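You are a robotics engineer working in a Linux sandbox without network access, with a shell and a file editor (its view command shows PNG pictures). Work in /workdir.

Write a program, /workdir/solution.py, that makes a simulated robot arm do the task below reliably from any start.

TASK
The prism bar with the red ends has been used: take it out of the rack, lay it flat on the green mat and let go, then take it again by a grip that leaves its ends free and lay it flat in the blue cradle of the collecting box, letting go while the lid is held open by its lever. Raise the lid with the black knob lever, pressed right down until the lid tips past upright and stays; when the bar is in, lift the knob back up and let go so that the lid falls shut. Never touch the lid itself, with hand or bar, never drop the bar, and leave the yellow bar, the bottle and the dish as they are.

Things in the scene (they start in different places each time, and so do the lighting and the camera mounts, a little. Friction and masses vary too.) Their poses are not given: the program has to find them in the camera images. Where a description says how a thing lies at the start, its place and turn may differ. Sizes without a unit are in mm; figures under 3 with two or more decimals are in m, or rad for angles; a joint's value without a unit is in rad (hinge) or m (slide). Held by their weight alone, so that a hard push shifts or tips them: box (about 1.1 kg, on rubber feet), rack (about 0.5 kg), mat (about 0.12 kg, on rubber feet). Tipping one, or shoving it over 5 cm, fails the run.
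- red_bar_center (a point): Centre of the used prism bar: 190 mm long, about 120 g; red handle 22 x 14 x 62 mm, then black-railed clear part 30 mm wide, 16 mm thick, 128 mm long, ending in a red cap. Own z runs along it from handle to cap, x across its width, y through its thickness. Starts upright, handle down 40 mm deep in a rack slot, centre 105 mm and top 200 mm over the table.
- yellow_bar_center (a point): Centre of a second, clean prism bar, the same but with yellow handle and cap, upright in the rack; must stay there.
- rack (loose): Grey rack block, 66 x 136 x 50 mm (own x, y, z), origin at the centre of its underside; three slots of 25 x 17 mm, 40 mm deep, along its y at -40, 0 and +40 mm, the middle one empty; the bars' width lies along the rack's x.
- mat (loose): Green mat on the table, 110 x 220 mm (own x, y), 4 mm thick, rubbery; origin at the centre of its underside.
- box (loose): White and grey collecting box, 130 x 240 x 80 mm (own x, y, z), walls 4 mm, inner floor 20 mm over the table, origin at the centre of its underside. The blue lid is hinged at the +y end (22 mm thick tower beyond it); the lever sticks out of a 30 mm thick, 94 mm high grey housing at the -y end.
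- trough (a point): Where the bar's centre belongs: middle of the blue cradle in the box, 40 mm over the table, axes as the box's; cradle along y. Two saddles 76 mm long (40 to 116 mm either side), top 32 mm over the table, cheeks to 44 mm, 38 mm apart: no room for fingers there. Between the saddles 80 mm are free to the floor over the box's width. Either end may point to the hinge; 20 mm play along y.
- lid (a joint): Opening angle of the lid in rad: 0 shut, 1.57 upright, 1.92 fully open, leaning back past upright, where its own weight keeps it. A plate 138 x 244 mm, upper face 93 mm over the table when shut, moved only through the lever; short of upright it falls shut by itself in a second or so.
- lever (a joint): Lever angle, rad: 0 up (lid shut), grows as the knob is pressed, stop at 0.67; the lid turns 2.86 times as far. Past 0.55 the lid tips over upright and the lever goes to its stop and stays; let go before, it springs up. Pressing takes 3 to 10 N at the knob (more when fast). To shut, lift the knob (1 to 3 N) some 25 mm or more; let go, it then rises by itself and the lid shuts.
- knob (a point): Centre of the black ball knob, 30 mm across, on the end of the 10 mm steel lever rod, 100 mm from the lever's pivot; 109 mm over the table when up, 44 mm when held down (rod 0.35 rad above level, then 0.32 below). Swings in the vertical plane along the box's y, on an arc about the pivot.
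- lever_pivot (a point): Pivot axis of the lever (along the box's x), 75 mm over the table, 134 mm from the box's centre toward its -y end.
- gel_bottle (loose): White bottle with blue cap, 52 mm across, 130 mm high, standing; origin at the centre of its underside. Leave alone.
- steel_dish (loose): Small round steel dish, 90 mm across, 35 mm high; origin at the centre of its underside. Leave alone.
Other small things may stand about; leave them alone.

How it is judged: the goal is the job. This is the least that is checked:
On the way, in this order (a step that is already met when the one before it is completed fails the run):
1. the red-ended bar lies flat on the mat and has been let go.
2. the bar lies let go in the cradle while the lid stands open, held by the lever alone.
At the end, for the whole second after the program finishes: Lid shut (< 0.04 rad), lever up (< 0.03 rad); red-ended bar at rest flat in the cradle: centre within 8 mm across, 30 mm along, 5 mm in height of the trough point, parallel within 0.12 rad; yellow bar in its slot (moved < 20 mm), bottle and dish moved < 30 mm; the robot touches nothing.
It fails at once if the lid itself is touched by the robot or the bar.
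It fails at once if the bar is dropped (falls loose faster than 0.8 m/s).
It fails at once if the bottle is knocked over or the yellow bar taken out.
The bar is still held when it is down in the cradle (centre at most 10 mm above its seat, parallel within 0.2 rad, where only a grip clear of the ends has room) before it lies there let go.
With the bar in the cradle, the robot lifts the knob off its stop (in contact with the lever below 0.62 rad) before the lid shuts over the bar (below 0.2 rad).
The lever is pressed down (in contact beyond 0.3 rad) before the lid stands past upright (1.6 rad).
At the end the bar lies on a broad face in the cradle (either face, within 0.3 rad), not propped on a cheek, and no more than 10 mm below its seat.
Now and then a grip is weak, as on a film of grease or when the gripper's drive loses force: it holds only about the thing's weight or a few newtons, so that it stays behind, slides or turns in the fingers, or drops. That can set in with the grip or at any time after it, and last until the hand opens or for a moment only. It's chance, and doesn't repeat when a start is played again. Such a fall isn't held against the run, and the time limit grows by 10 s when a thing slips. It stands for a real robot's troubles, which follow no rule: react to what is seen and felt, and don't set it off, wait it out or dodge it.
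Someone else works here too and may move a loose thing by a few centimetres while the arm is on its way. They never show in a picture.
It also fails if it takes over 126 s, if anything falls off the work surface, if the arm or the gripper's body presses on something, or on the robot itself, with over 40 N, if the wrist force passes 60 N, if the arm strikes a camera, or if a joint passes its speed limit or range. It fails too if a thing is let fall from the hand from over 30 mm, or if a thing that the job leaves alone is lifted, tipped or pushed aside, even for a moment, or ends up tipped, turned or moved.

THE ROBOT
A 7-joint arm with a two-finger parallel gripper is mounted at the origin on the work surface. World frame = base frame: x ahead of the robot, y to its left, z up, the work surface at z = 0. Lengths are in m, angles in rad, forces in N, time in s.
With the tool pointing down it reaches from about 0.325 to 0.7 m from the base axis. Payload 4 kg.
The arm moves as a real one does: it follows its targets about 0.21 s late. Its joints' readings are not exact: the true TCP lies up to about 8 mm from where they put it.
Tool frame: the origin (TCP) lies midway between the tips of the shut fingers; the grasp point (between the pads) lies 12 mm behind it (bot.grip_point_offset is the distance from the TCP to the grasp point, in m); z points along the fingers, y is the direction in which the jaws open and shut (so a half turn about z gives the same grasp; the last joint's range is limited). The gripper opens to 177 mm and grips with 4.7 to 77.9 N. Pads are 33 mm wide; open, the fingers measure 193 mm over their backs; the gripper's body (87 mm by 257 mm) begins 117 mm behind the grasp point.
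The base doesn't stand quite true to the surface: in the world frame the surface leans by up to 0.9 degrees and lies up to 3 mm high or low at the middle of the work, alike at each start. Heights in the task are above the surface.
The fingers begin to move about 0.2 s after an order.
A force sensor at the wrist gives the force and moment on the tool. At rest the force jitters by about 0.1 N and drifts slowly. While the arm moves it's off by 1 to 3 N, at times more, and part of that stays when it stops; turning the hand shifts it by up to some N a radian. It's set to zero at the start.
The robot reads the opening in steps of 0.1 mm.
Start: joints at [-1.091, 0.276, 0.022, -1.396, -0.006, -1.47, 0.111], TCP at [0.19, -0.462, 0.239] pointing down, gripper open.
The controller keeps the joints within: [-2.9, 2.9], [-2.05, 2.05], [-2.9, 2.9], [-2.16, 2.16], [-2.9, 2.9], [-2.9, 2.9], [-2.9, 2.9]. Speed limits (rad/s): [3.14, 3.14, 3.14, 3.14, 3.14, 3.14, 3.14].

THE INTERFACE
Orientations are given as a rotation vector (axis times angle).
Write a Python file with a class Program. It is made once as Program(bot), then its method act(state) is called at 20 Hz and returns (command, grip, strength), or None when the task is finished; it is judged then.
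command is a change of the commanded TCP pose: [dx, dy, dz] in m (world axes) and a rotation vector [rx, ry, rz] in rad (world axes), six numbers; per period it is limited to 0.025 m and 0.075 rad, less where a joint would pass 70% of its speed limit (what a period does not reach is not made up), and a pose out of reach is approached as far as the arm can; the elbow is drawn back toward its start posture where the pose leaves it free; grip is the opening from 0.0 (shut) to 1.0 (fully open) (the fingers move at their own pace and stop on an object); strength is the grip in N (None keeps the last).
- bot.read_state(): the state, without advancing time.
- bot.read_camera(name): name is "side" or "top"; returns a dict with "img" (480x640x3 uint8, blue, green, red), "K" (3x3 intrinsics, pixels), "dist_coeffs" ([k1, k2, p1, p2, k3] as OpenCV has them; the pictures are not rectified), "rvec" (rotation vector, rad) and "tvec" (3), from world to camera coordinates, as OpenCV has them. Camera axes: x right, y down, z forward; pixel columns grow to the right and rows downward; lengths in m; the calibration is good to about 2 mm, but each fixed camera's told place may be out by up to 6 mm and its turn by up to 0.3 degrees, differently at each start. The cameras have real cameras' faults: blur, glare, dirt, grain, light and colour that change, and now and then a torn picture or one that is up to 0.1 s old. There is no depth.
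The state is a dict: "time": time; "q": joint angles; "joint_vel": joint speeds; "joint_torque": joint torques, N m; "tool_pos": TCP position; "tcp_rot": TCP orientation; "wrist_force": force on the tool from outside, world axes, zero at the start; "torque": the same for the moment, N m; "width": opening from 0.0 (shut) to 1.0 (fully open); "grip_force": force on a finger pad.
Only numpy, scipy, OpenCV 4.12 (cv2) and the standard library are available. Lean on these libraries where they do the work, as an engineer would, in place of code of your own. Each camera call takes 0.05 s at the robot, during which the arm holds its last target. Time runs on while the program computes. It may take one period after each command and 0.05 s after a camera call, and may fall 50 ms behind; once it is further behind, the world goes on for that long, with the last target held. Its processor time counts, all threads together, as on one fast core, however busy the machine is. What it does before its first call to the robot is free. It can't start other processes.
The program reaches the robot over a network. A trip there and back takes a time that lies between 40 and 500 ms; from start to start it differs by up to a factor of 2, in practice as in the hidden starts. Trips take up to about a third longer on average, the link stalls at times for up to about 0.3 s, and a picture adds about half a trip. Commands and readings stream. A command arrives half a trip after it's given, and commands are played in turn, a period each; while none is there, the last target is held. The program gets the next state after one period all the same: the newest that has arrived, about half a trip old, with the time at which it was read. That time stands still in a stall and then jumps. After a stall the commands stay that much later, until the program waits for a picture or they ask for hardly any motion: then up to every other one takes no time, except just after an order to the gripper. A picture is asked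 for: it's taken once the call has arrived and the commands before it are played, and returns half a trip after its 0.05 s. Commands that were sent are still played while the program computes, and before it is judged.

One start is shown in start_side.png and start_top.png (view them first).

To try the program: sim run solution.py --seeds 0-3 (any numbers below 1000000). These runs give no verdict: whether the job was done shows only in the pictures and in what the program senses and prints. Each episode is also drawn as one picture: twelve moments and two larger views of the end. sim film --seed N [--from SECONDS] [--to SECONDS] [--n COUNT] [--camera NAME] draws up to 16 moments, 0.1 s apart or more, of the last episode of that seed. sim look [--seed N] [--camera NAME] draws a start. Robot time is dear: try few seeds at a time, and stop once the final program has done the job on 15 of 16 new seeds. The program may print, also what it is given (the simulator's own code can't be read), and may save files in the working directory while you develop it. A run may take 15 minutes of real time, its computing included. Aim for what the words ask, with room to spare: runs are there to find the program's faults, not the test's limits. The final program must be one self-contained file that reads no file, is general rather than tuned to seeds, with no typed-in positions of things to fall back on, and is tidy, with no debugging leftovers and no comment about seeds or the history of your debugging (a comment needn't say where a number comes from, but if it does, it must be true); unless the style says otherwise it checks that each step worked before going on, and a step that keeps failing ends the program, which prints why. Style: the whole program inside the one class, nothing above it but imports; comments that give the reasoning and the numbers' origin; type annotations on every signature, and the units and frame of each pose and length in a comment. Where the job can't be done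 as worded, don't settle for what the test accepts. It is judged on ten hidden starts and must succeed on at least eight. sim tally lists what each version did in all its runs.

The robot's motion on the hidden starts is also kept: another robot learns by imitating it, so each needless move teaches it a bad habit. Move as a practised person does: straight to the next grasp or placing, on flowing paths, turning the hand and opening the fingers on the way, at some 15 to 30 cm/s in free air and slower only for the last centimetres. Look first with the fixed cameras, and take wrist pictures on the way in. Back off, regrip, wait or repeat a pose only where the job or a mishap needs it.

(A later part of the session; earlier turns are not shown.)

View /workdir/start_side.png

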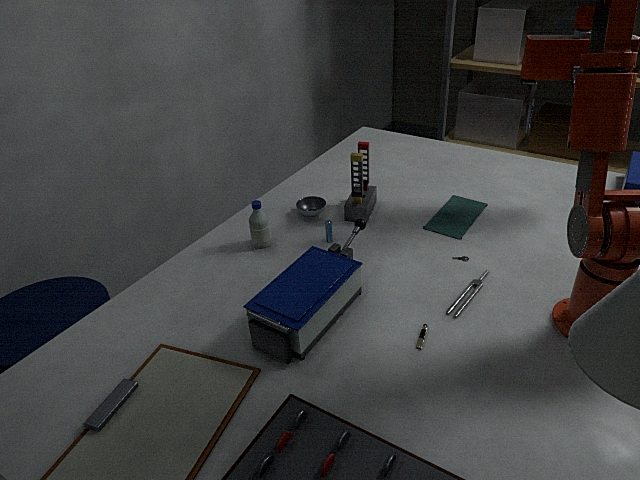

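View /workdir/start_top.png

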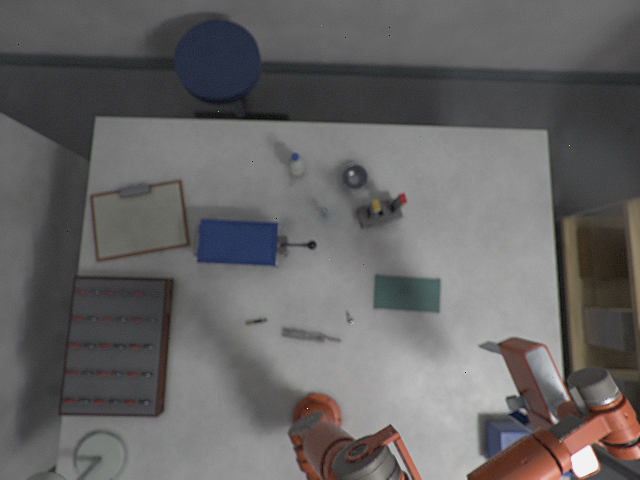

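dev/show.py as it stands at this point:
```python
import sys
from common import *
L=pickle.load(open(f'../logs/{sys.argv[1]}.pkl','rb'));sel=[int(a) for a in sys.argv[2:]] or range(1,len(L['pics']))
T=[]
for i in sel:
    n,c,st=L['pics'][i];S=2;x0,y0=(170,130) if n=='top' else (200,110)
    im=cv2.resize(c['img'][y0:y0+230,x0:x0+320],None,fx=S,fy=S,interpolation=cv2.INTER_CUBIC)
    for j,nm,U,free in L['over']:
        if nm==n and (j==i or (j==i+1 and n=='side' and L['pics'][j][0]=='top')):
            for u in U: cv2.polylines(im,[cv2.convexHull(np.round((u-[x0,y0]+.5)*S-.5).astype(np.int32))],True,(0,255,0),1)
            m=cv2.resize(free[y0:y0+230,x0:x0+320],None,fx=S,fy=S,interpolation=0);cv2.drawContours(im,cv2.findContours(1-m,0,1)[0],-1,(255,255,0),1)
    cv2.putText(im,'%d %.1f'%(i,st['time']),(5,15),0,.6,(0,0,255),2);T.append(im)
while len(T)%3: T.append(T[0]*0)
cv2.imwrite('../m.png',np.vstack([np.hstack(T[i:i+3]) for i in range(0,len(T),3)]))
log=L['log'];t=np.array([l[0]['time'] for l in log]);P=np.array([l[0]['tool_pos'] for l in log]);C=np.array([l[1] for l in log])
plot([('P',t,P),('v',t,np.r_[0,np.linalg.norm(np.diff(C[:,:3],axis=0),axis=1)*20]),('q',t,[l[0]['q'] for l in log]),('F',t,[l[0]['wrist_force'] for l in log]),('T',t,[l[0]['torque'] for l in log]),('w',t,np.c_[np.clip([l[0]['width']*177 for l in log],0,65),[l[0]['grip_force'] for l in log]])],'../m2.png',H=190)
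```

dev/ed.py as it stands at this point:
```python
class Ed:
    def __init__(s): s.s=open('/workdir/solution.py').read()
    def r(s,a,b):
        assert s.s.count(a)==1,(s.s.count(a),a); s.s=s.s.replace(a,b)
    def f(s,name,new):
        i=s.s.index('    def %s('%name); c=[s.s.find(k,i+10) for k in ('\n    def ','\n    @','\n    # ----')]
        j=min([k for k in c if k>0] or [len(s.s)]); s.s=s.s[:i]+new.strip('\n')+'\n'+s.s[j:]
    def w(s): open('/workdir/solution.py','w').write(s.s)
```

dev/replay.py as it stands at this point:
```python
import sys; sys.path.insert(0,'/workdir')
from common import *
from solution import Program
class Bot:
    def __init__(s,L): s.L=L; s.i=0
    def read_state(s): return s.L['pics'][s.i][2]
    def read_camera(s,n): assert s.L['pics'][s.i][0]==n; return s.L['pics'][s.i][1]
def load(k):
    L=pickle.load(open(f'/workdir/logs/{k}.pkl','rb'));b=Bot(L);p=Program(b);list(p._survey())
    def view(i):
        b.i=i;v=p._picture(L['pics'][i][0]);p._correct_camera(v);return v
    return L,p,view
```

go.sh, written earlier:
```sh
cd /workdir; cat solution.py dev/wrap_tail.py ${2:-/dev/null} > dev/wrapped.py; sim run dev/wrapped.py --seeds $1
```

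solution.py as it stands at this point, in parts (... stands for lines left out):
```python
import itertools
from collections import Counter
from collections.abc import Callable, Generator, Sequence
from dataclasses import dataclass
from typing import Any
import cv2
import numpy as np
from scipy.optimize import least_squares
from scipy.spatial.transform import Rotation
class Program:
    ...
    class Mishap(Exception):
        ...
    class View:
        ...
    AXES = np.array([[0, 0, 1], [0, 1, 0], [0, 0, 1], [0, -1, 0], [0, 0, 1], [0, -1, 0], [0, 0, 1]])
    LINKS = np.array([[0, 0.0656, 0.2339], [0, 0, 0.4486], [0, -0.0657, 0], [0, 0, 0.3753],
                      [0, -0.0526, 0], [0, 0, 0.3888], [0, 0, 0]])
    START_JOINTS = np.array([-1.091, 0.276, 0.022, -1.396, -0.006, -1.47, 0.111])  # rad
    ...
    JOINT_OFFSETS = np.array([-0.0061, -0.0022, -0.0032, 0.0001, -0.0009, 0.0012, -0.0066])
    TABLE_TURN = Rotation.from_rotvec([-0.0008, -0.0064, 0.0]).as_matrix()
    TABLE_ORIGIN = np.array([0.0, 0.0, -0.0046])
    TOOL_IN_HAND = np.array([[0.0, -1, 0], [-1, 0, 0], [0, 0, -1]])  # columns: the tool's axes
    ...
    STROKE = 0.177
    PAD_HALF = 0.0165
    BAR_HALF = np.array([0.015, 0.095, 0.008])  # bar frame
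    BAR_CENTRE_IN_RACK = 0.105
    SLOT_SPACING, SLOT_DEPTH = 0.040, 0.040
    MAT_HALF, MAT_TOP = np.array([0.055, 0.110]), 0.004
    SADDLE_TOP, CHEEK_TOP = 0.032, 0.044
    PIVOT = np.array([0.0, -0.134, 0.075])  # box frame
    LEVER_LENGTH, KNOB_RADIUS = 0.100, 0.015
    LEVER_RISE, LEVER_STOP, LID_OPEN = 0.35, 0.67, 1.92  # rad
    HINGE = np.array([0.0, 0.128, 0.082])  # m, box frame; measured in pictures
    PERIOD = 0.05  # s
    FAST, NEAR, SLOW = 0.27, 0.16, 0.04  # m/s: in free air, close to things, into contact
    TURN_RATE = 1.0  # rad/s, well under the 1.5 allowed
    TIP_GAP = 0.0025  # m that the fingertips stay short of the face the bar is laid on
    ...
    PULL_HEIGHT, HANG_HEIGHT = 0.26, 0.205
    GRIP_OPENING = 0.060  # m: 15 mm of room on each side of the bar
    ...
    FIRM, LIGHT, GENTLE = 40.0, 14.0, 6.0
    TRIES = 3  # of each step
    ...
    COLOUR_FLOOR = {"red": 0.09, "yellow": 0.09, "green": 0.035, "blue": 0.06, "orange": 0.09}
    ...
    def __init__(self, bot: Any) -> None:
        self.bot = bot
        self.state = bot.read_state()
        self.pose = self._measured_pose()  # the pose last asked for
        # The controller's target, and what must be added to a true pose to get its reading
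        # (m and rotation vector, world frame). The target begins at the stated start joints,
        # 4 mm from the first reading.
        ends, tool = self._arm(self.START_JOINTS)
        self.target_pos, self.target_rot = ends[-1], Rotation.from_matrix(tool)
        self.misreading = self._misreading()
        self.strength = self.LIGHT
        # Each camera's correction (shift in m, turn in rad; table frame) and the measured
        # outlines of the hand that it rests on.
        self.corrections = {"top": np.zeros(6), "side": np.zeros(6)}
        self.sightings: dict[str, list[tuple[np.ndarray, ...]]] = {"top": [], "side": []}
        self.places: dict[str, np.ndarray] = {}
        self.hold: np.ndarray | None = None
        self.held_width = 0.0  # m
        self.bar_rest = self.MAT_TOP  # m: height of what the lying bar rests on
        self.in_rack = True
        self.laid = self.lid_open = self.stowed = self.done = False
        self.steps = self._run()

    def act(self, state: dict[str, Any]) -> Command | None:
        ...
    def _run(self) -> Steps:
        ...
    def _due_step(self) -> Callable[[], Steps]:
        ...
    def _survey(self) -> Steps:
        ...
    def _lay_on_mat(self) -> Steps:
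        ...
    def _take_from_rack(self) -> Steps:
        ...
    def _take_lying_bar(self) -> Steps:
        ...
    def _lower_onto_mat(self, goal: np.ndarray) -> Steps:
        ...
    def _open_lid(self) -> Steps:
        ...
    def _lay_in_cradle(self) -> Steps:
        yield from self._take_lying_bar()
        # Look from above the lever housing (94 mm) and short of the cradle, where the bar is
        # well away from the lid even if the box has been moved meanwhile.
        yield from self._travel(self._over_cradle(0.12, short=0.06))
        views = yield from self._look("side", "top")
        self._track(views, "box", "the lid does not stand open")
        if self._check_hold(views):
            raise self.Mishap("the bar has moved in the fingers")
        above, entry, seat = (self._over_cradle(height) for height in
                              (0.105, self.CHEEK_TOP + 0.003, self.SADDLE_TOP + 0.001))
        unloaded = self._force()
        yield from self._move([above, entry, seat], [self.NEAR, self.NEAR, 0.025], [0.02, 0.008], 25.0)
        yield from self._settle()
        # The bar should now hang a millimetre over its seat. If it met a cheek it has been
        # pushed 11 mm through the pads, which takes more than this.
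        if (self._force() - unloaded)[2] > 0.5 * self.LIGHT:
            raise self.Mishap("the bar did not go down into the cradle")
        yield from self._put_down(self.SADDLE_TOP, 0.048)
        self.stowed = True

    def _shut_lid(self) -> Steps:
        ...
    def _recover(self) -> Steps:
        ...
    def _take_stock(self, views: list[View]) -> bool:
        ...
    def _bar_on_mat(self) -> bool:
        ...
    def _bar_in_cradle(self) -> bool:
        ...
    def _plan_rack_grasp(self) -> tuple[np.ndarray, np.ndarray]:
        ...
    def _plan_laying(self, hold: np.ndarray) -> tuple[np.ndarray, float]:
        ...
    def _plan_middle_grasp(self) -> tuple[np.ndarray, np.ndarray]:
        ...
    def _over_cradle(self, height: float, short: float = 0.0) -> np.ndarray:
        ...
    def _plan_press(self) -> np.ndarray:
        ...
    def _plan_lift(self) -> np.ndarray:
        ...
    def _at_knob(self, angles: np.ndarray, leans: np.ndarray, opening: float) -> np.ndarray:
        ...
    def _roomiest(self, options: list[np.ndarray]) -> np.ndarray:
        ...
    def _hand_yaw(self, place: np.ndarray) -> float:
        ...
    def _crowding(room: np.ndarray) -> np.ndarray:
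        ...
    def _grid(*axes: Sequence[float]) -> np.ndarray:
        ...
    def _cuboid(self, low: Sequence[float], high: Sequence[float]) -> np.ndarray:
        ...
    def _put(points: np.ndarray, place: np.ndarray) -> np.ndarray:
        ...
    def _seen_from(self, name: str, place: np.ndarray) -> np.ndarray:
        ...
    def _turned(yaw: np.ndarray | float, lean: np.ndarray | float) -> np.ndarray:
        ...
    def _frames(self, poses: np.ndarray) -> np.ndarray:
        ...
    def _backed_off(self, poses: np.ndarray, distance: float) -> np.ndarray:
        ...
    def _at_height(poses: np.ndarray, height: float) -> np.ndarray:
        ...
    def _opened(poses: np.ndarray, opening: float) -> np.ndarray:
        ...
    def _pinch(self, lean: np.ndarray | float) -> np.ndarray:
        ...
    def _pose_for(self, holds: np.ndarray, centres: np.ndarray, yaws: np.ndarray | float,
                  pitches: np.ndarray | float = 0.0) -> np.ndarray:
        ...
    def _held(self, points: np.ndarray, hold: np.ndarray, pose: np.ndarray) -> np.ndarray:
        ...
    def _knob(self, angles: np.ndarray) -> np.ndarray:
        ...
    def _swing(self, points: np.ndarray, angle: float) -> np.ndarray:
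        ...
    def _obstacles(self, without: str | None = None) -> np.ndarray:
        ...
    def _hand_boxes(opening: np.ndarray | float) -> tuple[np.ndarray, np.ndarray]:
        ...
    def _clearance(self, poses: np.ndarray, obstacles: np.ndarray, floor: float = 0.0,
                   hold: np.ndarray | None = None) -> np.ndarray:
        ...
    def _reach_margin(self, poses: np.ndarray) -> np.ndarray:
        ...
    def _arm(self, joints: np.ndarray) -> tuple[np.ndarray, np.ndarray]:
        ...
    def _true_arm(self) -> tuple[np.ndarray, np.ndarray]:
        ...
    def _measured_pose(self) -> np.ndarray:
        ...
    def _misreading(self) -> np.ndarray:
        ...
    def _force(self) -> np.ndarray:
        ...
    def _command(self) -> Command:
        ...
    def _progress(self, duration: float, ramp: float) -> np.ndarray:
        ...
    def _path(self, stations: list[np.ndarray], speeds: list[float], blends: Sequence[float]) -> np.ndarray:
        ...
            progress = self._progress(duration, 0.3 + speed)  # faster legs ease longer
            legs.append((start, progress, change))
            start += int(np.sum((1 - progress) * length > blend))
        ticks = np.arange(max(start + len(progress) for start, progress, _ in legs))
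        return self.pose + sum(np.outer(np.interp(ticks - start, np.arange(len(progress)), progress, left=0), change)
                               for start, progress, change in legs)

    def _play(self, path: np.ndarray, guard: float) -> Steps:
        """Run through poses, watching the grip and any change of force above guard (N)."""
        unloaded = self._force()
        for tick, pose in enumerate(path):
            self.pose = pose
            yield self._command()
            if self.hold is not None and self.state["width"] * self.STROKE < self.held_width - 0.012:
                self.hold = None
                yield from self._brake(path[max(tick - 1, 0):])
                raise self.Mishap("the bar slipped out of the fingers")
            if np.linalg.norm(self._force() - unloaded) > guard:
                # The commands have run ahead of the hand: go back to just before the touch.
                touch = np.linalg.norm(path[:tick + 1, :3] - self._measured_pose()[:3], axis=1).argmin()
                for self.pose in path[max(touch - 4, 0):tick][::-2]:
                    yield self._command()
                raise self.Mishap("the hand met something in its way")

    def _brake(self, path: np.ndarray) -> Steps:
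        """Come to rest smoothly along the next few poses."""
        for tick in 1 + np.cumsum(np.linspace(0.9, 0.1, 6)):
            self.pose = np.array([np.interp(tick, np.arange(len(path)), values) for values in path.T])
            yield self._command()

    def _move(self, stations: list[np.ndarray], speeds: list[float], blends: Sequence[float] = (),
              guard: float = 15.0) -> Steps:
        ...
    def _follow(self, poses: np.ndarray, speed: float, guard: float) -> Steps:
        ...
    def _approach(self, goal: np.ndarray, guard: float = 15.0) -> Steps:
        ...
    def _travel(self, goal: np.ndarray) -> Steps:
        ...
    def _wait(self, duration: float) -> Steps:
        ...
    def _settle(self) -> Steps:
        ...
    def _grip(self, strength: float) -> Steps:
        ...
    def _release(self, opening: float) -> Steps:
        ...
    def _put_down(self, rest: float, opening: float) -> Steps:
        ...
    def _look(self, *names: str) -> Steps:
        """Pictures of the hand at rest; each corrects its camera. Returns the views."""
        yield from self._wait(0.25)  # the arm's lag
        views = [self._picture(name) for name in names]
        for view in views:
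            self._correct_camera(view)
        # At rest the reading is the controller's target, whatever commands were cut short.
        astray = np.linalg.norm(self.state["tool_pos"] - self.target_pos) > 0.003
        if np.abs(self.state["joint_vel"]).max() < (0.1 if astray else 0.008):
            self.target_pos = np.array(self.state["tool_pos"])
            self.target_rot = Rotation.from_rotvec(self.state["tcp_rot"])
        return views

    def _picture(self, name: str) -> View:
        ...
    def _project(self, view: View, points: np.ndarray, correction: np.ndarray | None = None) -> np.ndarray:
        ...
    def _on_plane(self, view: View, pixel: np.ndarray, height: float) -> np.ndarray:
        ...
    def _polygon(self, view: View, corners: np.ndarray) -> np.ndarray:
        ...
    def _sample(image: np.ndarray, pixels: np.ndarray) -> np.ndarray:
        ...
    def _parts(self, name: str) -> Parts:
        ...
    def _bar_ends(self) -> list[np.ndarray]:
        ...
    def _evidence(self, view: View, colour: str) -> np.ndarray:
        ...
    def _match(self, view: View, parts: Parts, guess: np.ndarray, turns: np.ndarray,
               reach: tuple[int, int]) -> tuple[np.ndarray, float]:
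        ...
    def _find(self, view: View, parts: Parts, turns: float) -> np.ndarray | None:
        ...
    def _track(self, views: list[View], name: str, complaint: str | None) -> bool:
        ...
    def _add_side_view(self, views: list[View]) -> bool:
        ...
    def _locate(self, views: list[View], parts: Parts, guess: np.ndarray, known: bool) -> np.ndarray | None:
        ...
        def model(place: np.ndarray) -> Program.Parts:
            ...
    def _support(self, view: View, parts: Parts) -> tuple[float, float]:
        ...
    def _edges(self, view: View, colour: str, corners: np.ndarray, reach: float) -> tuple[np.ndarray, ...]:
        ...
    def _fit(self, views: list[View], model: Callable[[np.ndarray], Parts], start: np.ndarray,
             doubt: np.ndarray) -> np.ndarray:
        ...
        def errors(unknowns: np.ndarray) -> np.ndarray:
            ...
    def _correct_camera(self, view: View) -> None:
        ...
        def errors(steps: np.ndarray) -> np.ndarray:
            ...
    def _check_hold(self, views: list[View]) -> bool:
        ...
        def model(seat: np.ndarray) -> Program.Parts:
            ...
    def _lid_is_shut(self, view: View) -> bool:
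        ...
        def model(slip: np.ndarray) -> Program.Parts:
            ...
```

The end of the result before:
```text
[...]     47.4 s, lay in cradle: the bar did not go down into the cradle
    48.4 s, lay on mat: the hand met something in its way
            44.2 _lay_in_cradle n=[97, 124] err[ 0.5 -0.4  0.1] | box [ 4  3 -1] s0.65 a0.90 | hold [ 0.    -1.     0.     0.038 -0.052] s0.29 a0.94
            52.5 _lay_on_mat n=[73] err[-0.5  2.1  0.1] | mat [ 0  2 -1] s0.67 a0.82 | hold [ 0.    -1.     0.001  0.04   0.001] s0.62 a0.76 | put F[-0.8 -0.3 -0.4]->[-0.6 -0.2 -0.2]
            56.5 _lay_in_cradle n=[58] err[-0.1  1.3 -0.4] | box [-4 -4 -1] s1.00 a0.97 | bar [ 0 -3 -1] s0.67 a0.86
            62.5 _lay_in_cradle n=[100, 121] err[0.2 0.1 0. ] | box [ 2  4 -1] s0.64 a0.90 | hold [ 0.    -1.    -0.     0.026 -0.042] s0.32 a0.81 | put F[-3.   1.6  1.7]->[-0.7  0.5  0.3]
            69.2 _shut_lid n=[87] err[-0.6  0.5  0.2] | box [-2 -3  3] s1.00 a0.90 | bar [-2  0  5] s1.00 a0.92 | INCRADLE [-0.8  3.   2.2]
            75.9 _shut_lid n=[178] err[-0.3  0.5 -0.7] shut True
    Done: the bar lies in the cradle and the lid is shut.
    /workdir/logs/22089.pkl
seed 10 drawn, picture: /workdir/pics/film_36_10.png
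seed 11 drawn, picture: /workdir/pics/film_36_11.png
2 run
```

```bash
cd /workdir/dev; python3 show.py 22089 1 2 3 4 5 6 7 8 9
```

View /workdir/m.png

View /workdir/m2.png

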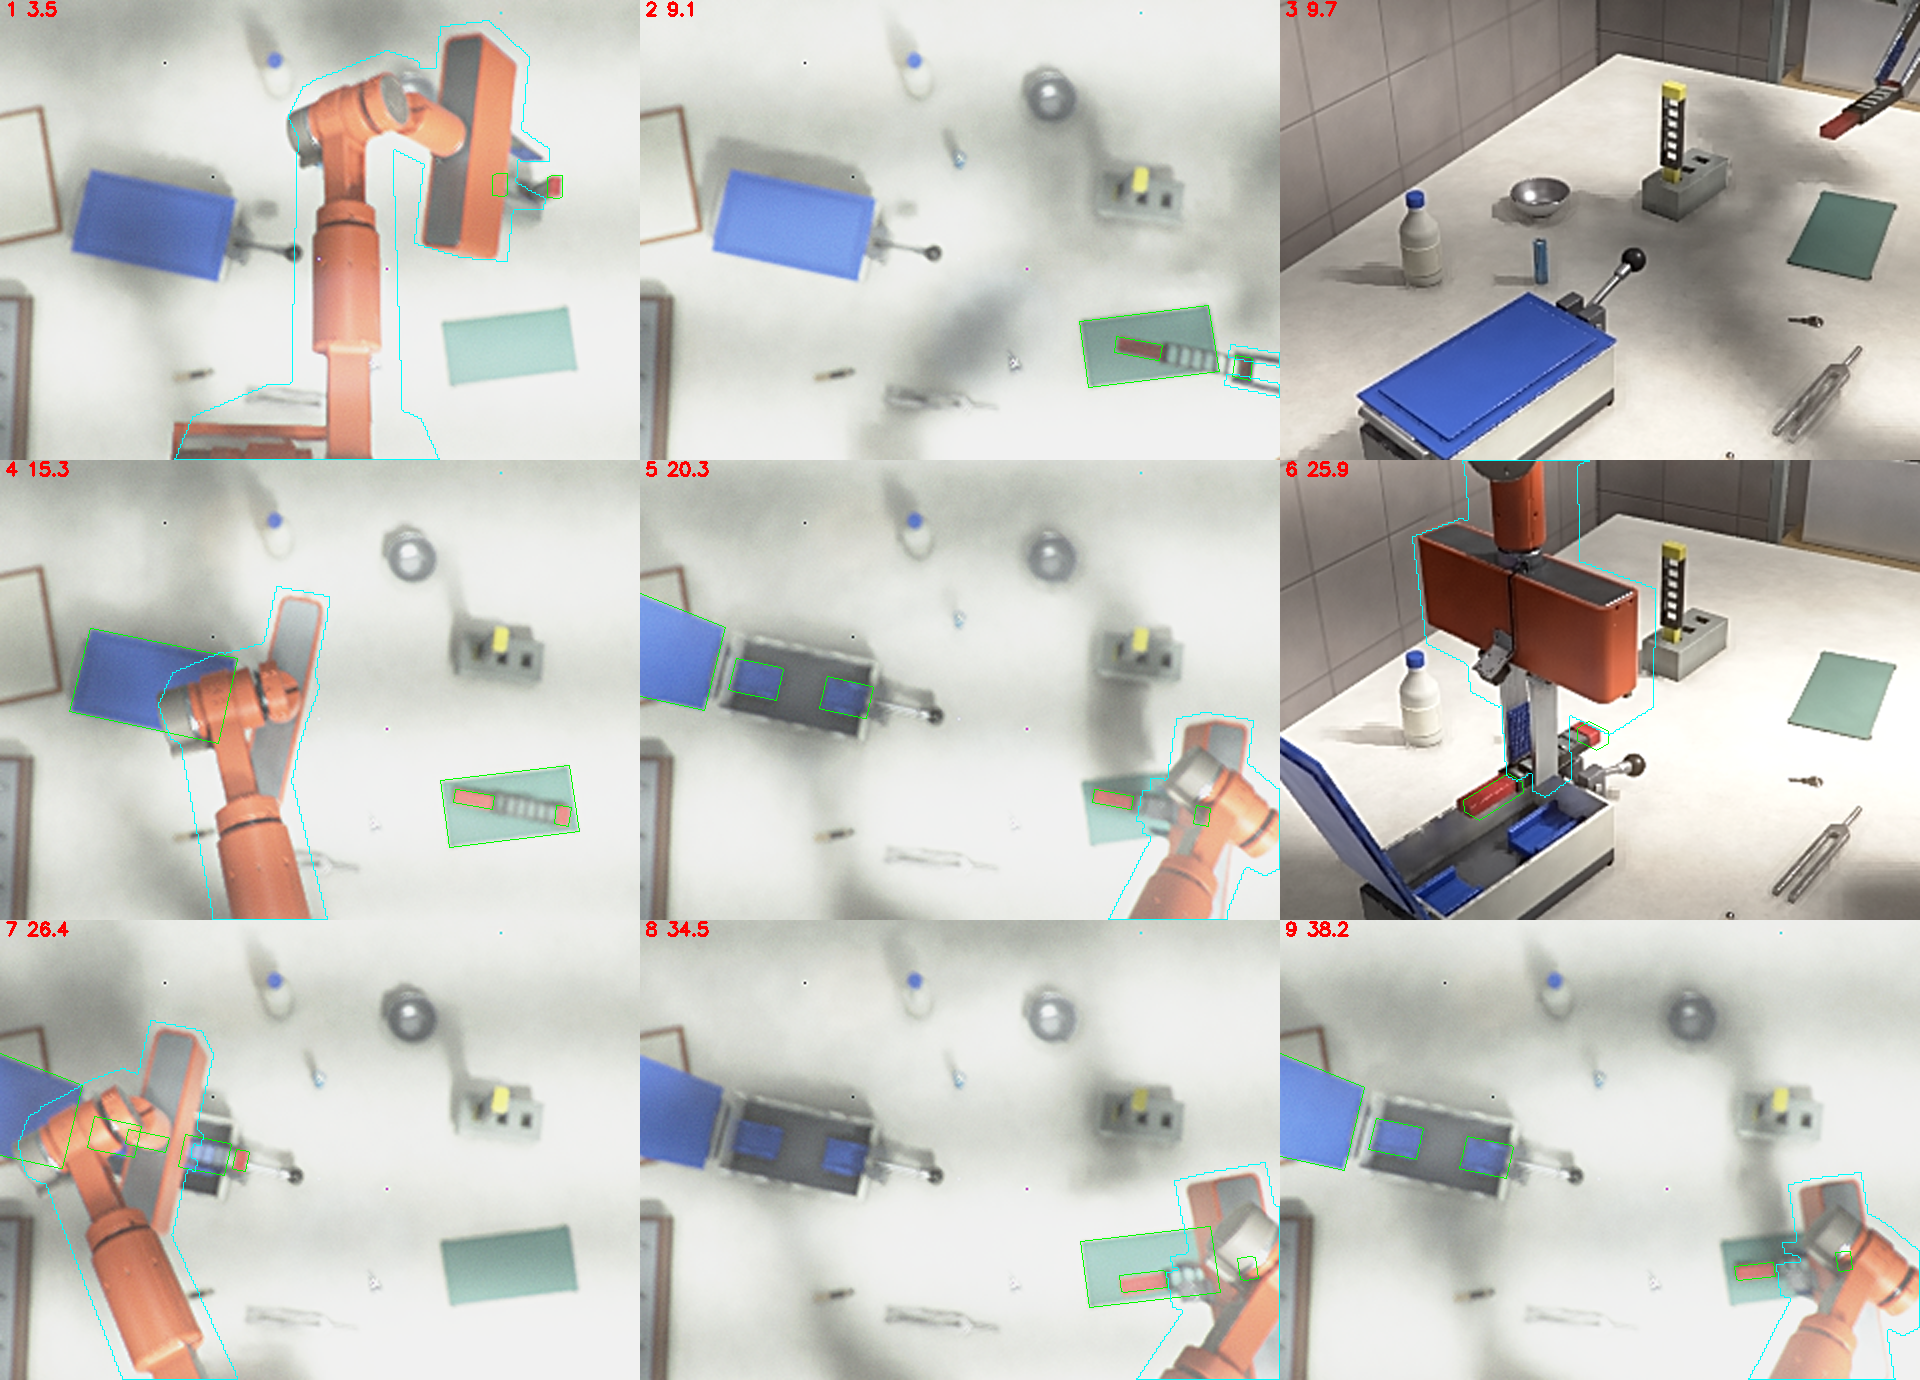

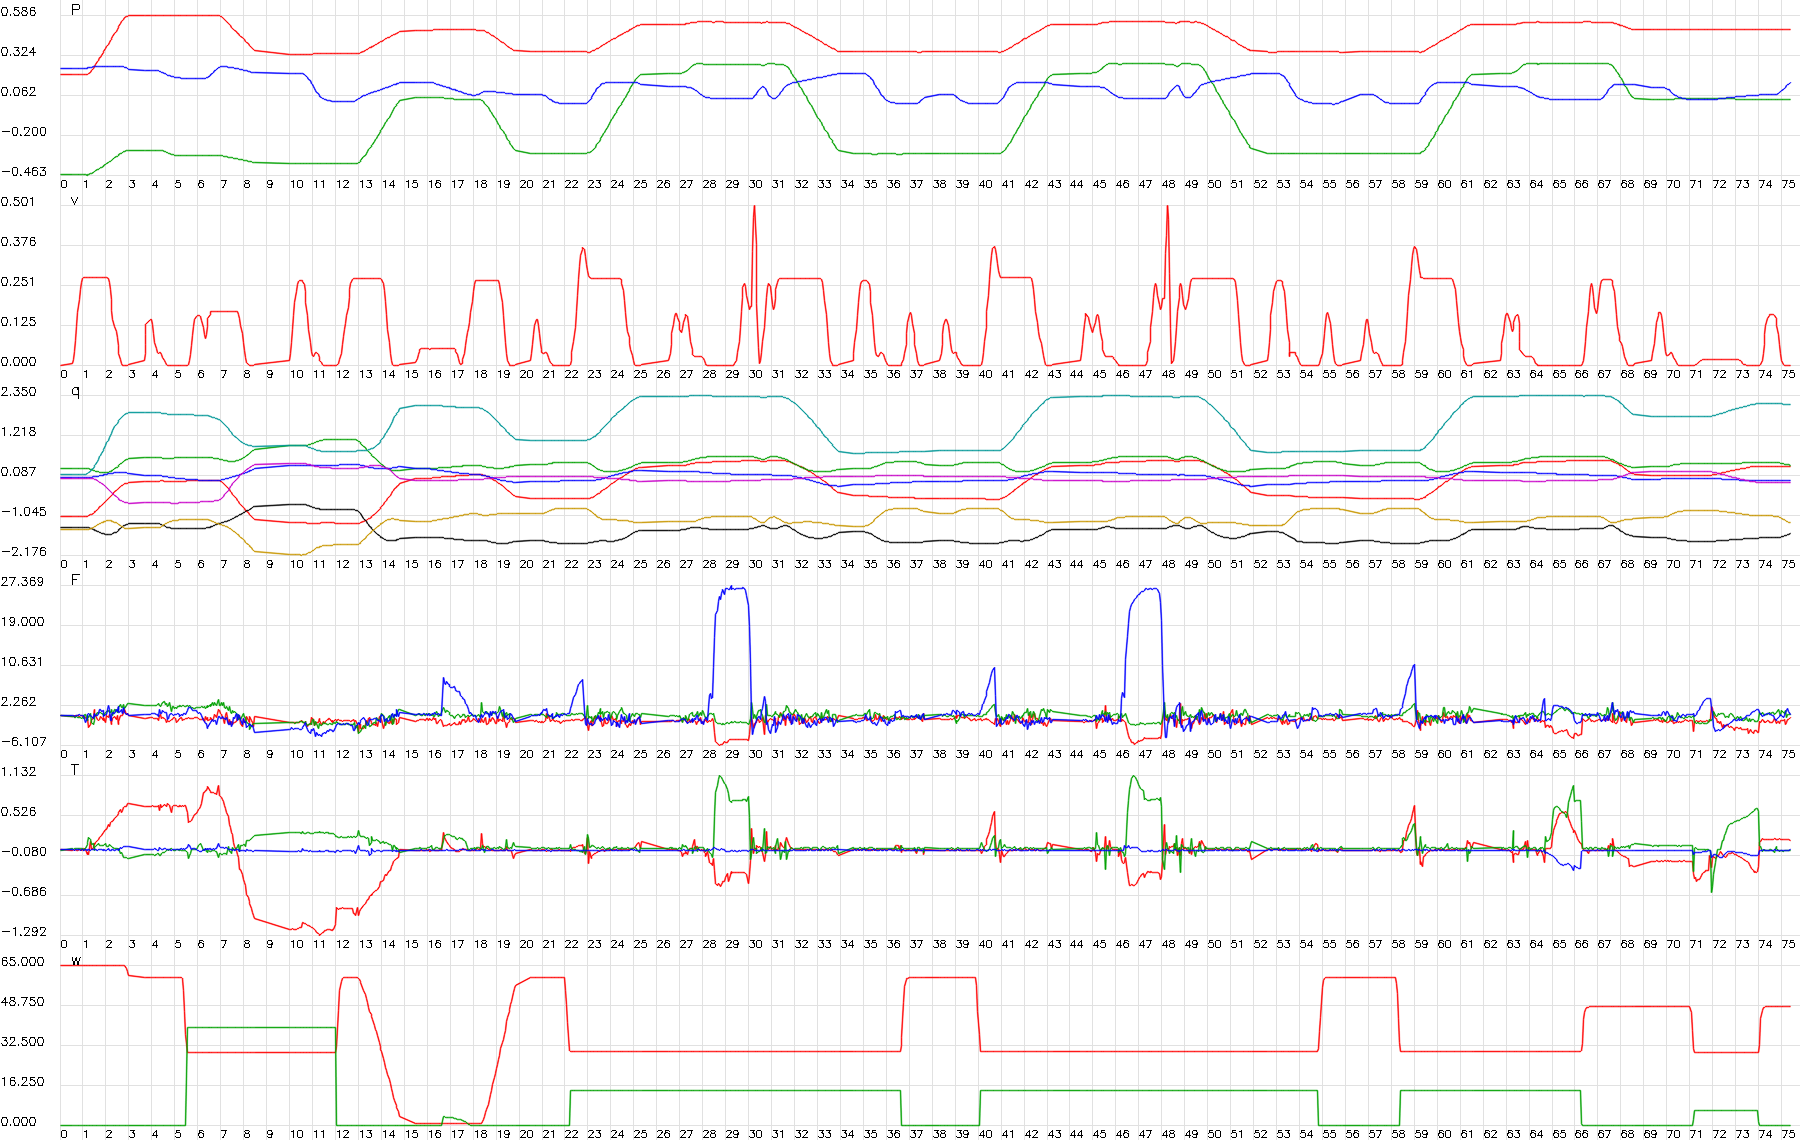

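```bash
cd /workdir/dev; python3 - <<'EOF'
from ed import Ed
e=Ed()
e.r('''        for reach in (2.5 if earlier else 5.0, 2.0):
            mix, found, normals = self._edges(view, "orange", corners, reach)
            if len(mix) < 25:
                return
            sighting = (mix @ corners, found, normals)
            steps = least_squares(errors, self.corrections[view.name] / doubt, method="lm",
                                  xtol=1e-3, ftol=1e-3, max_nfev=60).x
            self.corrections[view.name] = steps * doubt
        self.sightings[view.name] = [sighting, *earlier[:2]]
''','''        before = self.corrections[view.name]
        for reach in (3.0, 2.0) if earlier else (9.0, 4.0, 2.0):
            mix, found, normals = self._edges(view, "orange", corners, reach)
            sighting = (mix @ corners, found, normals)
            if len(mix) < 40:
                break
            steps = least_squares(errors, self.corrections[view.name] / doubt, xtol=1e-2, ftol=1e-3, max_nfev=15).x
            self.corrections[view.name] = steps * doubt
        # Trust it only if the outline fits, and on sides that face both ways.
        fitting = normals[np.abs(np.sum((self._project(view, mix @ corners) - found) * normals, axis=1)) < 1] \\
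            if len(mix) >= 40 else np.zeros((0, 2))
        if len(fitting) > 0.7 * len(mix) and np.linalg.eigvalsh(fitting.T @ fitting)[0] > 8:
            self.sightings[view.name] = [sighting, *earlier[:2]]
        else:
            self.corrections[view.name] = before
''')
e.f('_locate','''
    def _locate(self, views: list[View], parts: Parts, guess: np.ndarray, known: bool) -> np.ndarray | None:
        """A thing's place within some 6 cm and 0.3 rad of guess, which is known if measured before."""
        def model(place: np.ndarray) -> Program.Parts:
            return [(colour, self._put(corners, place)) for colour, corners in parts]

        for view in views[::-1]:
            start, score = self._match(view, parts, guess, np.linspace(-0.3, 0.3, 13), (20, 20))
            doubt = np.array([0.005, 0.005, 0.05])
            # The least change that explains the picture is believed, so that the earlier
            # measurement supplies what the robot now hides: none, else a shift without a turn.
            for reach in (1, 20) if known else ():
                shifted, shifted_score = self._match(view, parts, guess, np.zeros(1), (reach, reach))
                if shifted_score > 0.8 * score - 0.02:
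                    start, doubt = guess if reach == 1 else shifted, np.array([0.003, 0.003, 0.006])
                    break
            place = self._fit([view], model, start, doubt)
            seen, agreeing = self._support(view, model(place))
            if seen > 0.15 and agreeing > 0.65:
                return place
        return None
''')
e.r('''        start, doubt = self.hold[2:], np.array([0.003, 0.02, 0.03])
''','''        # A skewed bar holds the pads further apart than its 30 mm, so the gap bounds the skew.
        skew = 0.002 + max(self.state["width"] * self.STROKE - 0.0301, 0) / (2 * self.PAD_HALF)
        start, doubt = self.hold[2:], np.array([0.003, 0.02, skew])
''')
e.r("np.array([0.005, 0.05, 0.03])","np.array([0.005, 0.05, skew])")
e.r('''        views = yield from self._look("side", "top")
''','''        views = yield from self._look("top")
''')
e.w()
EOF
export OPENBLAS_NUM_THREADS=1; cat > est.py <<'E'
from replay import *
import glob,os
for fn in sorted(glob.glob('../logs/*.pkl')):
    k=os.path.basename(fn)[:-4]
    L,p,view=load(k);log=L['log'];t=np.array([l[0]['time'] for l in log]);n=len(L['pics']);out=[]
    puts=[log[i][1] for i in range(1,len(log)) if log[i][1][5]>.04 and log[i-1][1][5]==0 and .03<log[i][1][2]<.045]
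    if not puts: continue
    put=puts[0][[0,1,3]]
    for i in range(1,n-1):
        v=view(i)
        if v.name=='side': out.append('side n=%s'%[len(s[0]) for s in p.sightings['side']]);continue
        if not p._track([v],'box',None):
            p.lid_open=not p.lid_open
            if not p._track([v],'box',None): p.lid_open=not p.lid_open;out.append('--');continue
        out.append('%s%s'%('o' if p.lid_open else 'c',(p._seen_from('box',put)*1000).round(1)))
    sad=p._parts('box')[1:];b=p._fit([v],lambda x:[(c,p._put(k,x)) for c,k in sad],p.places['box'],np.array([.005,.005,.05]))
    p.bar_rest=.032;r=[p._locate([v],p._parts('bar'),put+[0,0,a],False) for a in(0,np.pi)];r=[x for x in r if x is not None][0]
    rel=p._seen_from('box',r);p.places['box']=b;rel2=p._seen_from('box',r);f=lambda x:(np.r_[x[:2],np.sin(2*x[2])/2]*1000).round(1)
    print(k,*out[1:],'\n     bar-put',f(r-put),'bar in box',f(rel),'vs saddles',f(rel2),'cam',(p.corrections['top']*1000).round(1),(p.corrections['side']*1000).round(1))
E
python3 est.py
```

```text
12601 c[-0.3  0.4  1.4] c[-0.3  1.4  3.5] o[-1.2 -0.5 -2.6] side n=[192] o[-0.3  0.7 -0.3] o[-1.  -0.  -3.1] 
     bar-put [-1.8 -0.3  6.7] bar in box [-2.8 -0.3  3.6] vs saddles [-2.8 -2.5  1.2] cam [-0.7  1.5 -1.6 -0.9 -0.5  0. ] [-1.  -2.8 -3.2 -1.  -1.8  1.8]
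22089 c[ 1.2  2.2 41.2] side n=[] c[ 2.3  4.1 41.7] o[ 1.6  5.1 41.4] side n=[181] o[ 2.6  3.6 40.1] o[ 1.4  3.6 40.5] o[ 1.2  3.9 40.2] side n=[188, 181] o[ 2.3  4.  40.5] o[ 2.3  4.  42.8] o[ 1.6  4.5 41.8] side n=[182, 188, 181] o[ 2.   4.3 42.3] o[ 1.8  3.6 40. ] 
     bar-put [ -1.9  -0.  -17.4] bar in box [-0.   3.1 22.6] vs saddles [-0.2  2.7 19.8] cam [ 3.3 -0.4  0.4  0.4  2.1 -0.3] [-2.2 -2.2 -3.8 -1.3 -2.5  2.6]
27958 c[ 0.8 -1.5 -0.7] c[ 1.5 -4.1 -1.5] o[-0.1 -4.2 -3.6] side n=[175] o[-0.1 -2.2 -5.6] o[-0.  -3.7 -6.4] 
     bar-put [-1.4 -0.6 38.1] bar in box [-1.3 -4.6 31.7] vs saddles [-1.3 -8.2 34.6] cam [-2.2 -0.3 -1.5  0.3 -1.6 -0.1] [-1.  -2.6 -1.5 -0.2 -1.6  1.7]
47799 c[-1.5  1.8 -7.4] c[-1.3 -0.  -8.7] o[-1.9  0.5 -7. ] side n=[160] o[-1.3 -0.1 -6.1] o[-1.4 -0.5 -5.3] 
     bar-put [-1.7 -0.2  7.1] bar in box [-3.1 -0.9  1.8] vs saddles [-3.1 -1.6  2.8] cam [ 1.2 -0.5  0.4  0.3  0.8 -0.2] [-1.3 -3.1 -0.2  0.7 -0.5  2.2]
7767 c[-2.7 -0.1 -0.8] c[-2.5 -0.3 -1.1] o[-3.5  1.5 -1.4] side n=[173] o[-0.5 -1.1 -2.4] o[-1.4 -1.2 -1.2] 
     bar-put [0.3 1.7 1.3] bar in box [-1.5  0.5  0.1] vs saddles [-1.3  3.5 -2.4] cam [ 1.2 -0.7  1.1  0.4  0.8 -0.6] [ 1.3 -1.   1.7  1.   0.4 -0.1]
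```

```bash
cd /workdir/dev; python3 - <<'EOF'
from ed import Ed
e=Ed()
e.f('_play','''
    def _play(self, path: np.ndarray, guard: float) -> Steps:
        """Run through poses, watching the grip and any load above guard (N)."""
        guard = max(guard, np.linalg.norm(self._load()) + 10)  # a move may begin under load
        for tick, pose in enumerate(path):
            self.pose = pose
            yield self._command()
            if self.hold is not None and self.state["width"] * self.STROKE < self.held_width - 0.012:
                self.hold = None
                yield from self._brake(path[max(tick - 1, 0):])
                raise self.Mishap("the bar slipped out of the fingers")
            if np.linalg.norm(self._load()) > guard:
                # The commands have run ahead of the hand: go back to just before the touch.
                touch = np.linalg.norm(path[:tick + 1, :3] - self._measured_pose()[:3], axis=1).argmin()
                for self.pose in self._path([path[max(touch - 5, 0)]], [self.NEAR], []):
                    yield self._command()
                raise self.Mishap("the hand met something in its way")
''')
e.f('_force','''
    def _load(self) -> np.ndarray:
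        """The force on the hand (N, world axes) beyond what it read at the last picture."""
        return self.state["wrist_force"] - self.unloaded
''')
e.r('''        unloaded = self._force()
        yield from self._move([above''','''        yield from self._move([above''')
e.r("(self._force() - unloaded)[2]","self._load()[2]")
e.r('''        self.strength = self.LIGHT
''','''        self.strength = self.LIGHT
        self.unloaded = np.zeros(3)  # N, world axes
''')
e.r('''        # At rest the reading is''','''        self.unloaded = np.array(self.state["wrist_force"])
        # At rest the reading is''')
e.w()
EOF
sed -i 's/s._force()/s._load()/g' wrap_tail.py
cat > extra_side.py <<'E'
class Program(Program):
    def _look(s,*n):
        if s.lid_open and n==('top',): s._extra=True
        r=yield from super()._look(*n)
        if s.lid_open and n==('top',): s.bot.read_camera('side')
        return r
E
cd ..; bash dev/go.sh 12-19 dev/extra_side.py
```

```text
seed 12: stopped at 31.59 s: the force at the wrist passed 60 N (31.59 s, 0.73 s of it while the program computed)
  peaks (forces smoothed over 0.04 s; joint_speed as a share of its limit): {'wrist_N': 60.59, 'joint_speed': 0.36}
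  printed:
             3.4 _lay_on_mat n=[172] err[1.5 0.2 0.4] | rack [-2 -8  0] s1.00 a0.96
             9.2 _lay_on_mat n=[169] err[0.5 1.  1. ] | mat [ 1 -5  1] s1.00 a0.99 | hold [ 0.5    1.     0.001 -0.     0.001] s0.65 a0.94 | put F[-0.4  0.5 -1.1]->[-0.   0.4  0.6]
    17.9 s, lay in cradle: the hand met something in its way
            14.7 _open_lid n=[80] err[0.7 0.4 0.1] | box [ 1 -3  1] s0.99 a0.99 | mat [0 0 0] s1.00 a0.82 | bar [0 2 1] s1.00 a0.92
            20.4 _lay_in_cradle n=[137] err[-0.1  0.2 -0.4] | mat [ 0 -2  0] s1.00 a0.84 | box [ 1 -3  4] s0.91 a0.99 | bar [0 0 0] s1.00 a0.92
            23.6 _lay_in_cradle n=[111] err[0.2 0.2 1.5] | box [0 1 1] s1.00 a0.99 | bar [0 2 0] s0.34 a0.93
seed 13: ran (68.78 s, 0.95 s of it while the program computed)
  peaks (forces smoothed over 0.04 s; joint_speed as a share of its limit): {'wrist_N': 25.25, 'joint_speed': 0.39}; upsets: ['mat was moved 32 mm at 2.0 s']
  printed:
             3.8 _lay_on_mat n=[158] err[ 0.2 -0.6  0.9] | rack [-6 -3  0] s0.49 a0.81
             9.4 _lay_on_mat n=[195] err[1.4 1.2 0.5] | mat [-21 -32   3] s0.98 a0.84 | hold [-0.98  -1.     0.08   0.01  -0.001] s0.80 a0.88 | put F[0.7 0.1 0.5]->[ 0.5 -0.   1.4]
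            15.5 _open_lid n=[99] err[ 1.  -1.2  0.7] | box [-4 -3  4] s0.90 a0.98 | mat [-1  1 -1] s1.00 a0.79 | bar [ 2 -1 -1] s1.00 a0.90
            20.7 _lay_in_cradle n=[94] err[-0.4  1.2  0.2] | box [3 0 1] s1.00 a0.93 | bar [1 1 0] s0.65 a0.96
    30.7 s, lay in cradle: the bar did not go down into the cradle
            27.2 _lay_in_cradle n=[94] err[ 1.2 -0.8  0.6] | box [0 0 1] s0.75 a0.87 | hold [ 0.    -1.    -0.    -0.001  0.   ] s0.30 a0.68
            34.8 _lay_on_mat n=[130] err[-0.2  1.   0.1] | mat [3 1 4] s0.80 a0.78 | hold [ 0.    -1.     0.001 -0.004 -0.001] s0.65 a0.89 | put F[ 0.7 -0.3 -1.1]->[ 0.1 -0.1  1.2]
            39.1 _lay_in_cradle n=[111] err[ 0.   0.2 -0.3] | box [ 2 -1  3] s1.00 a0.92 | bar [ 2 -2 -1] s0.64 a0.89
    48.9 s, lay in cradle: the bar did not go down into the cradle
            45.4 _lay_in_cradle n=[111] err[ 1.4 -0.6  1.2] | box [ 1  0 -1] s0.75 a0.86 | hold [ 0.    -1.    -0.002 -0.004  0.   ] s0.32 a0.75
            52.9 _lay_on_mat n=[130] err[-0.2  1.   0.3] | mat [ 0 -3  3] s0.77 a0.79 | hold [ 0.    -1.    -0.    -0.006 -0.   ] s0.63 a0.88 | put F[-0.  -0.8  0. ]->[ 0.2 -0.2  1.1]
            57.3 _lay_in_cradle n=[112] err[ 0.   0.2 -0.1] | box [-1  0  0] s1.00 a0.93 | bar [ 2 -2 -1] s0.67 a0.91
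    66.9 s, lay in cradle: the bar did not go down into the cradle
    Giving up: 'lay in cradle' failed 3 times.
    /workdir/logs/25570.pkl
seed 14: stopped at 33.12 s: the force at the wrist passed 60 N (33.12 s, 0.55 s of it while the program computed)
  peaks (forces smoothed over 0.04 s; joint_speed as a share of its limit): {'wrist_N': 61.34, 'joint_speed': 0.39}
  printed:
             3.6 _lay_on_mat n=[183] err[ 0.1 -0.4  0.4] | rack [ 1 -6  0] s0.53 a0.94
             9.1 _lay_on_mat n=[187] err[0.9 0.9 0.4] | mat [-3 -7 -1] s1.00 a0.86 | hold [-0.92  -1.     0.076  0.013 -0.001] s0.86 a0.79 | put F[ 0.2 -0.3 -0.9]->[ 0.2 -0.2  1.6]
            14.6 _open_lid n=[89] err[ 0.3 -0.7  0.6] | box [-2 -5  1] s0.88 a0.99 | mat [ 0 -1 -2] s1.00 a0.81 | bar [-1 -2  1] s1.00 a0.93
            19.6 _lay_in_cradle n=[97] err[-0.3  0.9  0.1] | box [2 0 3] s1.00 a0.98 | bar [1 2 0] s0.66 a0.99
            25.3 _lay_in_cradle n=[114] err[ 0.9 -0.6  0.5] | box [ 2 -4 -2] s0.79 a0.95 | hold [ 0.    -1.     0.001  0.003 -0.   ] s0.31 a0.84 | put F[-0.1 -0.2  0.2]->[ 0.2 -0.2  1.9]
seed 15: ran (41.99 s, 0.45 s of it while the program computed)
  peaks (forces smoothed over 0.04 s; joint_speed as a share of its limit): {'wrist_N': 8.67, 'joint_speed': 0.49}
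  printed:
             3.8 _lay_on_mat n=[164] err[ 0.2 -0.4  0.9] | rack [-2  0  0] s0.56 a0.80
             9.5 _lay_on_mat n=[162] err[1.4 1.6 0.2] | mat [-3 -2  1] s1.00 a0.86 | hold [-0.86  -1.     0.075  0.004  0.001] s0.88 a0.72 | put F[-0.3  0.5 -0.3]->[ 0.1 -0.2  1.3]
            15.1 _open_lid n=[108] err[0.8 0.1 0.4] | box [-2  1  1] s0.81 a0.98 | mat [ 1  2 -1] s1.00 a0.83 | bar [-1  3  1] s1.00 a0.91
            20.1 _lay_in_cradle n=[105] err[-0.1  1.   0.2] | box [3 0 2] s1.00 a0.99 | bar [ 1  1 -1] s0.66 a0.93
            26.4 _lay_in_cradle n=[110] err[ 1.5 -0.4  0.9] | box [-2 -2 -1] s0.70 a0.93 | hold [ 0.    -1.    -0.     0.002 -0.   ] s0.31 a0.94 | put F[-0.3 -0.1  0.2]->[0.2 0.1 1.6]
            33.0 _shut_lid n=[131] err[-0.3  0.3  0.3] | box [1 1 1] s1.00 a0.94 | bar [-3  2  3] s1.00 a0.97 | INCRADLE [-3.2 -0.6  2.1]
            40.5 _shut_lid n=[116] err[-0.3  0.1 -0.6] shut True
    Done: the bar lies in the cradle and the lid is shut.
    /workdir/logs/16919.pkl
seed 16: ran (42.37 s, 1.35 s of it while the program computed)
  peaks (forces smoothed over 0.04 s; joint_speed as a share of its limit): {'wrist_N': 23.17, 'joint_speed': 0.49}; upsets: ['mat was moved 20 mm at 2.0 s']
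  printed:
             3.8 _lay_on_mat n=[187] err[0.1 0.1 0.1] | rack [8 3 0] s0.66 a0.96
             9.6 _lay_on_mat n=[120] err[0.9 1.2 0.1] | mat [24  0 -3] s1.00 a0.75 | hold [-0.86  -1.     0.078  0.005 -0.001] s0.84 a0.89 | put F[ 0.9  0.4 -1.1]->[-0.2  0.3  1.4]
    18.4 s, lay in cradle: the hand met something in its way
            15.2 _open_lid n=[103] err[0.9 0.2 0.6] | box [6 0 2] s0.84 a0.94 | mat [-1  1  0] s1.00 a0.79 | bar [ 1 -1 -7] s1.00 a0.85
            21.0 _lay_in_cradle n=[107] err[-0.1 -0.2 -0.4] | mat [ 0  0 -2] s1.00 a0.80 | box [0 0 0] s0.87 a0.51 | box [2 5 1] s0.92 a0.91 | bar [0 0 0] s1.00 a0.90
            23.0 _open_lid n=[107] err[ 0.1 -0.5  0.4] | box [2 3 1] s0.86 a0.91 | mat [-1 -2  0] s1.00 a0.80 | bar [-2 -2  0] s1.00 a0.92
    29.2 s, lay in cradle: the lid does not stand open
            27.9 _lay_in_cradle n=[83] err[-0.4  1.6  0.5] | box [0 0 0] s1.00 a0.53
            31.2 _lay_in_cradle n=[100] err[0.1 0.6 0. ] | mat [3 2 2] s0.62 a0.78 | box [0 0 0] s1.00 a0.42 | box [0 2 4] s1.00 a0.91 | bar [0 0 0] s0.65 a0.97
            34.7 _open_lid n=[107] err[ 0.9 -1.   1.6] | box [0 0 2] s0.82 a0.92 | mat [-2  1  0] s1.00 a0.78 | bar [-2  0  1] s1.00 a0.89
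    40.8 s, lay in cradle: the lid does not stand open
    Giving up: 'lay in cradle' failed 3 times.
    /workdir/logs/20304.pkl
seed 17: ran (39.26 s, 0.81 s of it while the program computed)
  peaks (forces smoothed over 0.04 s; joint_speed as a share of its limit): {'wrist_N': 8.65, 'joint_speed': 0.35}
  printed:
             3.8 _lay_on_mat n=[169] err[-0.1 -1.1  1.1] | rack [ 7 -6  0] s0.50 a0.72
             9.3 _lay_on_mat n=[169] err[1.1 1.2 0.5] | mat [ 7 -8  1] s1.00 a0.82 | hold [-0.92  -1.     0.075  0.005 -0.002] s0.86 a0.74 | put F[-0.2 -0.2 -0.1]->[-0.  -0.3  0.8]
            14.3 _open_lid n=[82] err[0.2 0.1 0.4] | box [ 6 -3 -1] s0.98 a0.99 | mat [-1  3  0] s1.00 a0.79 | bar [ 1  2 -2] s1.00 a0.89
            19.0 _lay_in_cradle n=[83] err[-0.2  0.9  0.3] | box [ 0 -1  0] s1.00 a0.95 | bar [0 1 0] s0.68 a0.95
            24.5 _lay_in_cradle n=[110] err[ 1.2 -1.2  0.8] | box [ 0 -2  1] s0.80 a0.91 | hold [ 0.    -1.    -0.001  0.005 -0.   ] s0.32 a0.72 | put F[0.  0.1 0.3]->[0.1 0.2 1.8]
            30.7 _shut_lid n=[93] err[-0.3 -0.8  0. ] | box [-1  0 -2] s1.00 a0.88 | bar [-1  0 -1] s1.00 a0.99 | INCRADLE [-0.7 -0.2  1. ]
            37.7 _shut_lid n=[163] err[-0.4  0.7 -0.9] shut True
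    Done: the bar lies in the cradle and the lid is shut.
    /workdir/logs/12045.pkl
seed 18: ran (37.88 s, 0.82 s of it while the program computed)
  peaks (forces smoothed over 0.04 s; joint_speed as a share of its limit): {'wrist_N': 8.79, 'joint_speed': 0.42}; upsets: ['mat was moved 35 mm at 8.4 s']
  printed:
             3.7 _lay_on_mat n=[174] err[ 0.  -1.2  0.9] | rack [ 1 -3  0] s0.51 a0.92
             9.2 _lay_on_mat n=[195] err[1.2 0.9 0.6] | mat [29  9  0] s1.00 a0.84 | hold [-0.92  -1.     0.077  0.029 -0.002] s0.85 a0.77 | put F[-0.4 -1.   2.4]->[-0.5  0.5  1. ]
            14.3 _open_lid n=[142] err[0.6 0.8 0.7] | box [-2 -3  0] s0.62 a0.99 | mat [ 0  1 -2] s1.00 a0.83 | bar [ 0 -2 -1] s1.00 a0.88
            18.6 _lay_in_cradle n=[86] err[-0.2  0.5  0.4] | box [ 1 -2 -1] s1.00 a0.99 | bar [ 2  1 -1] s0.63 a0.94
            23.8 _lay_in_cradle n=[121] err[ 0.6 -0.6  0.3] | box [-1  1  1] s0.77 a0.97 | hold [ 0.    -1.     0.002 -0.001 -0.   ] s0.32 a0.83 | put F[ 0.3 -0.2 -0.1]->[-0.3  0.4  1. ]
            29.5 _shut_lid n=[112] err[0.4 0.5 0.6] | box [ 1  0 -1] s1.00 a0.91 | bar [-1 -1  0] s1.00 a0.98 | INCRADLE [-1.3 -1.4  0.9]
            36.4 _shut_lid n=[158] err[-0.2 -0.2 -0.3] shut True
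    Done: the bar lies in the cradle and the lid is shut.
    /workdir/logs/10522.pkl
seed 19: ran (42.4 s, 0.72 s of it while the program computed)
  peaks (forces smoothed over 0.04 s; joint_speed as a share of its limit): {'wrist_N': 7.96, 'joint_speed': 0.46}
  printed:
             4.3 _lay_on_mat n=[168] err[ 0.6 -0.8  1. ] | rack [-4 -6  0] s0.53 a0.79
            10.2 _lay_on_mat n=[168] err[0.8 1.2 0.3] | mat [-4 -7  2] s0.99 a0.84 | hold [-0.92  -1.     0.078  0.015 -0.002] s0.84 a0.82 | put F[ 0.4 -0.3 -0.9]->[ 0.2 -0.   1.4]
            15.7 _open_lid n=[122] err[1.  0.8 0.7] | box [-4 -6 -1] s0.66 a0.97 | mat [0 0 0] s1.00 a0.85 | bar [ 1 -1  0] s1.00 a0.80
            20.5 _lay_in_cradle n=[85] err[-0.6  0.4  0.3] | box [ 0 -2  2] s1.00 a0.96 | bar [1 1 0] s0.63 a0.87
            26.7 _lay_in_cradle n=[129] err[ 1.2 -1.2  0.3] | box [-1  0  0] s0.71 a0.93 | hold [ 0.    -1.    -0.001  0.003  0.   ] s0.31 a0.87 | put F[-0.2  0.1 -0.4]->[-0.1 -0.2  0.7]
            33.3 _shut_lid n=[83] err[-0.5 -0.7  0. ] | box [0 1 0] s1.00 a0.89 | bar [-2 -1  0] s1.00 a0.91 | INCRADLE [-1.1 -2.   0.4]
            40.8 _shut_lid n=[151] err[-0.3  0.4 -0.6] shut True
    Done: the bar lies in the cradle and the lid is shut.
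    /workdir/logs/4950.pkl
seed 12 drawn, picture: /workdir/pics/film_44_12.png
seed 13 drawn, picture: /workdir/pics/film_44_13.png
seed 14 drawn, picture: /workdir/pics/film_44_14.png
seed 15 drawn, picture: /workdir/pics/film_44_15.png
seed 16 drawn, picture: /workdir/pics/film_44_16.png
seed 17 drawn, picture: /workdir/pics/film_44_17.png
seed 18 drawn, picture: /workdir/pics/film_44_18.png
seed 19 drawn, picture: /workdir/pics/film_44_19.png
8 run
```

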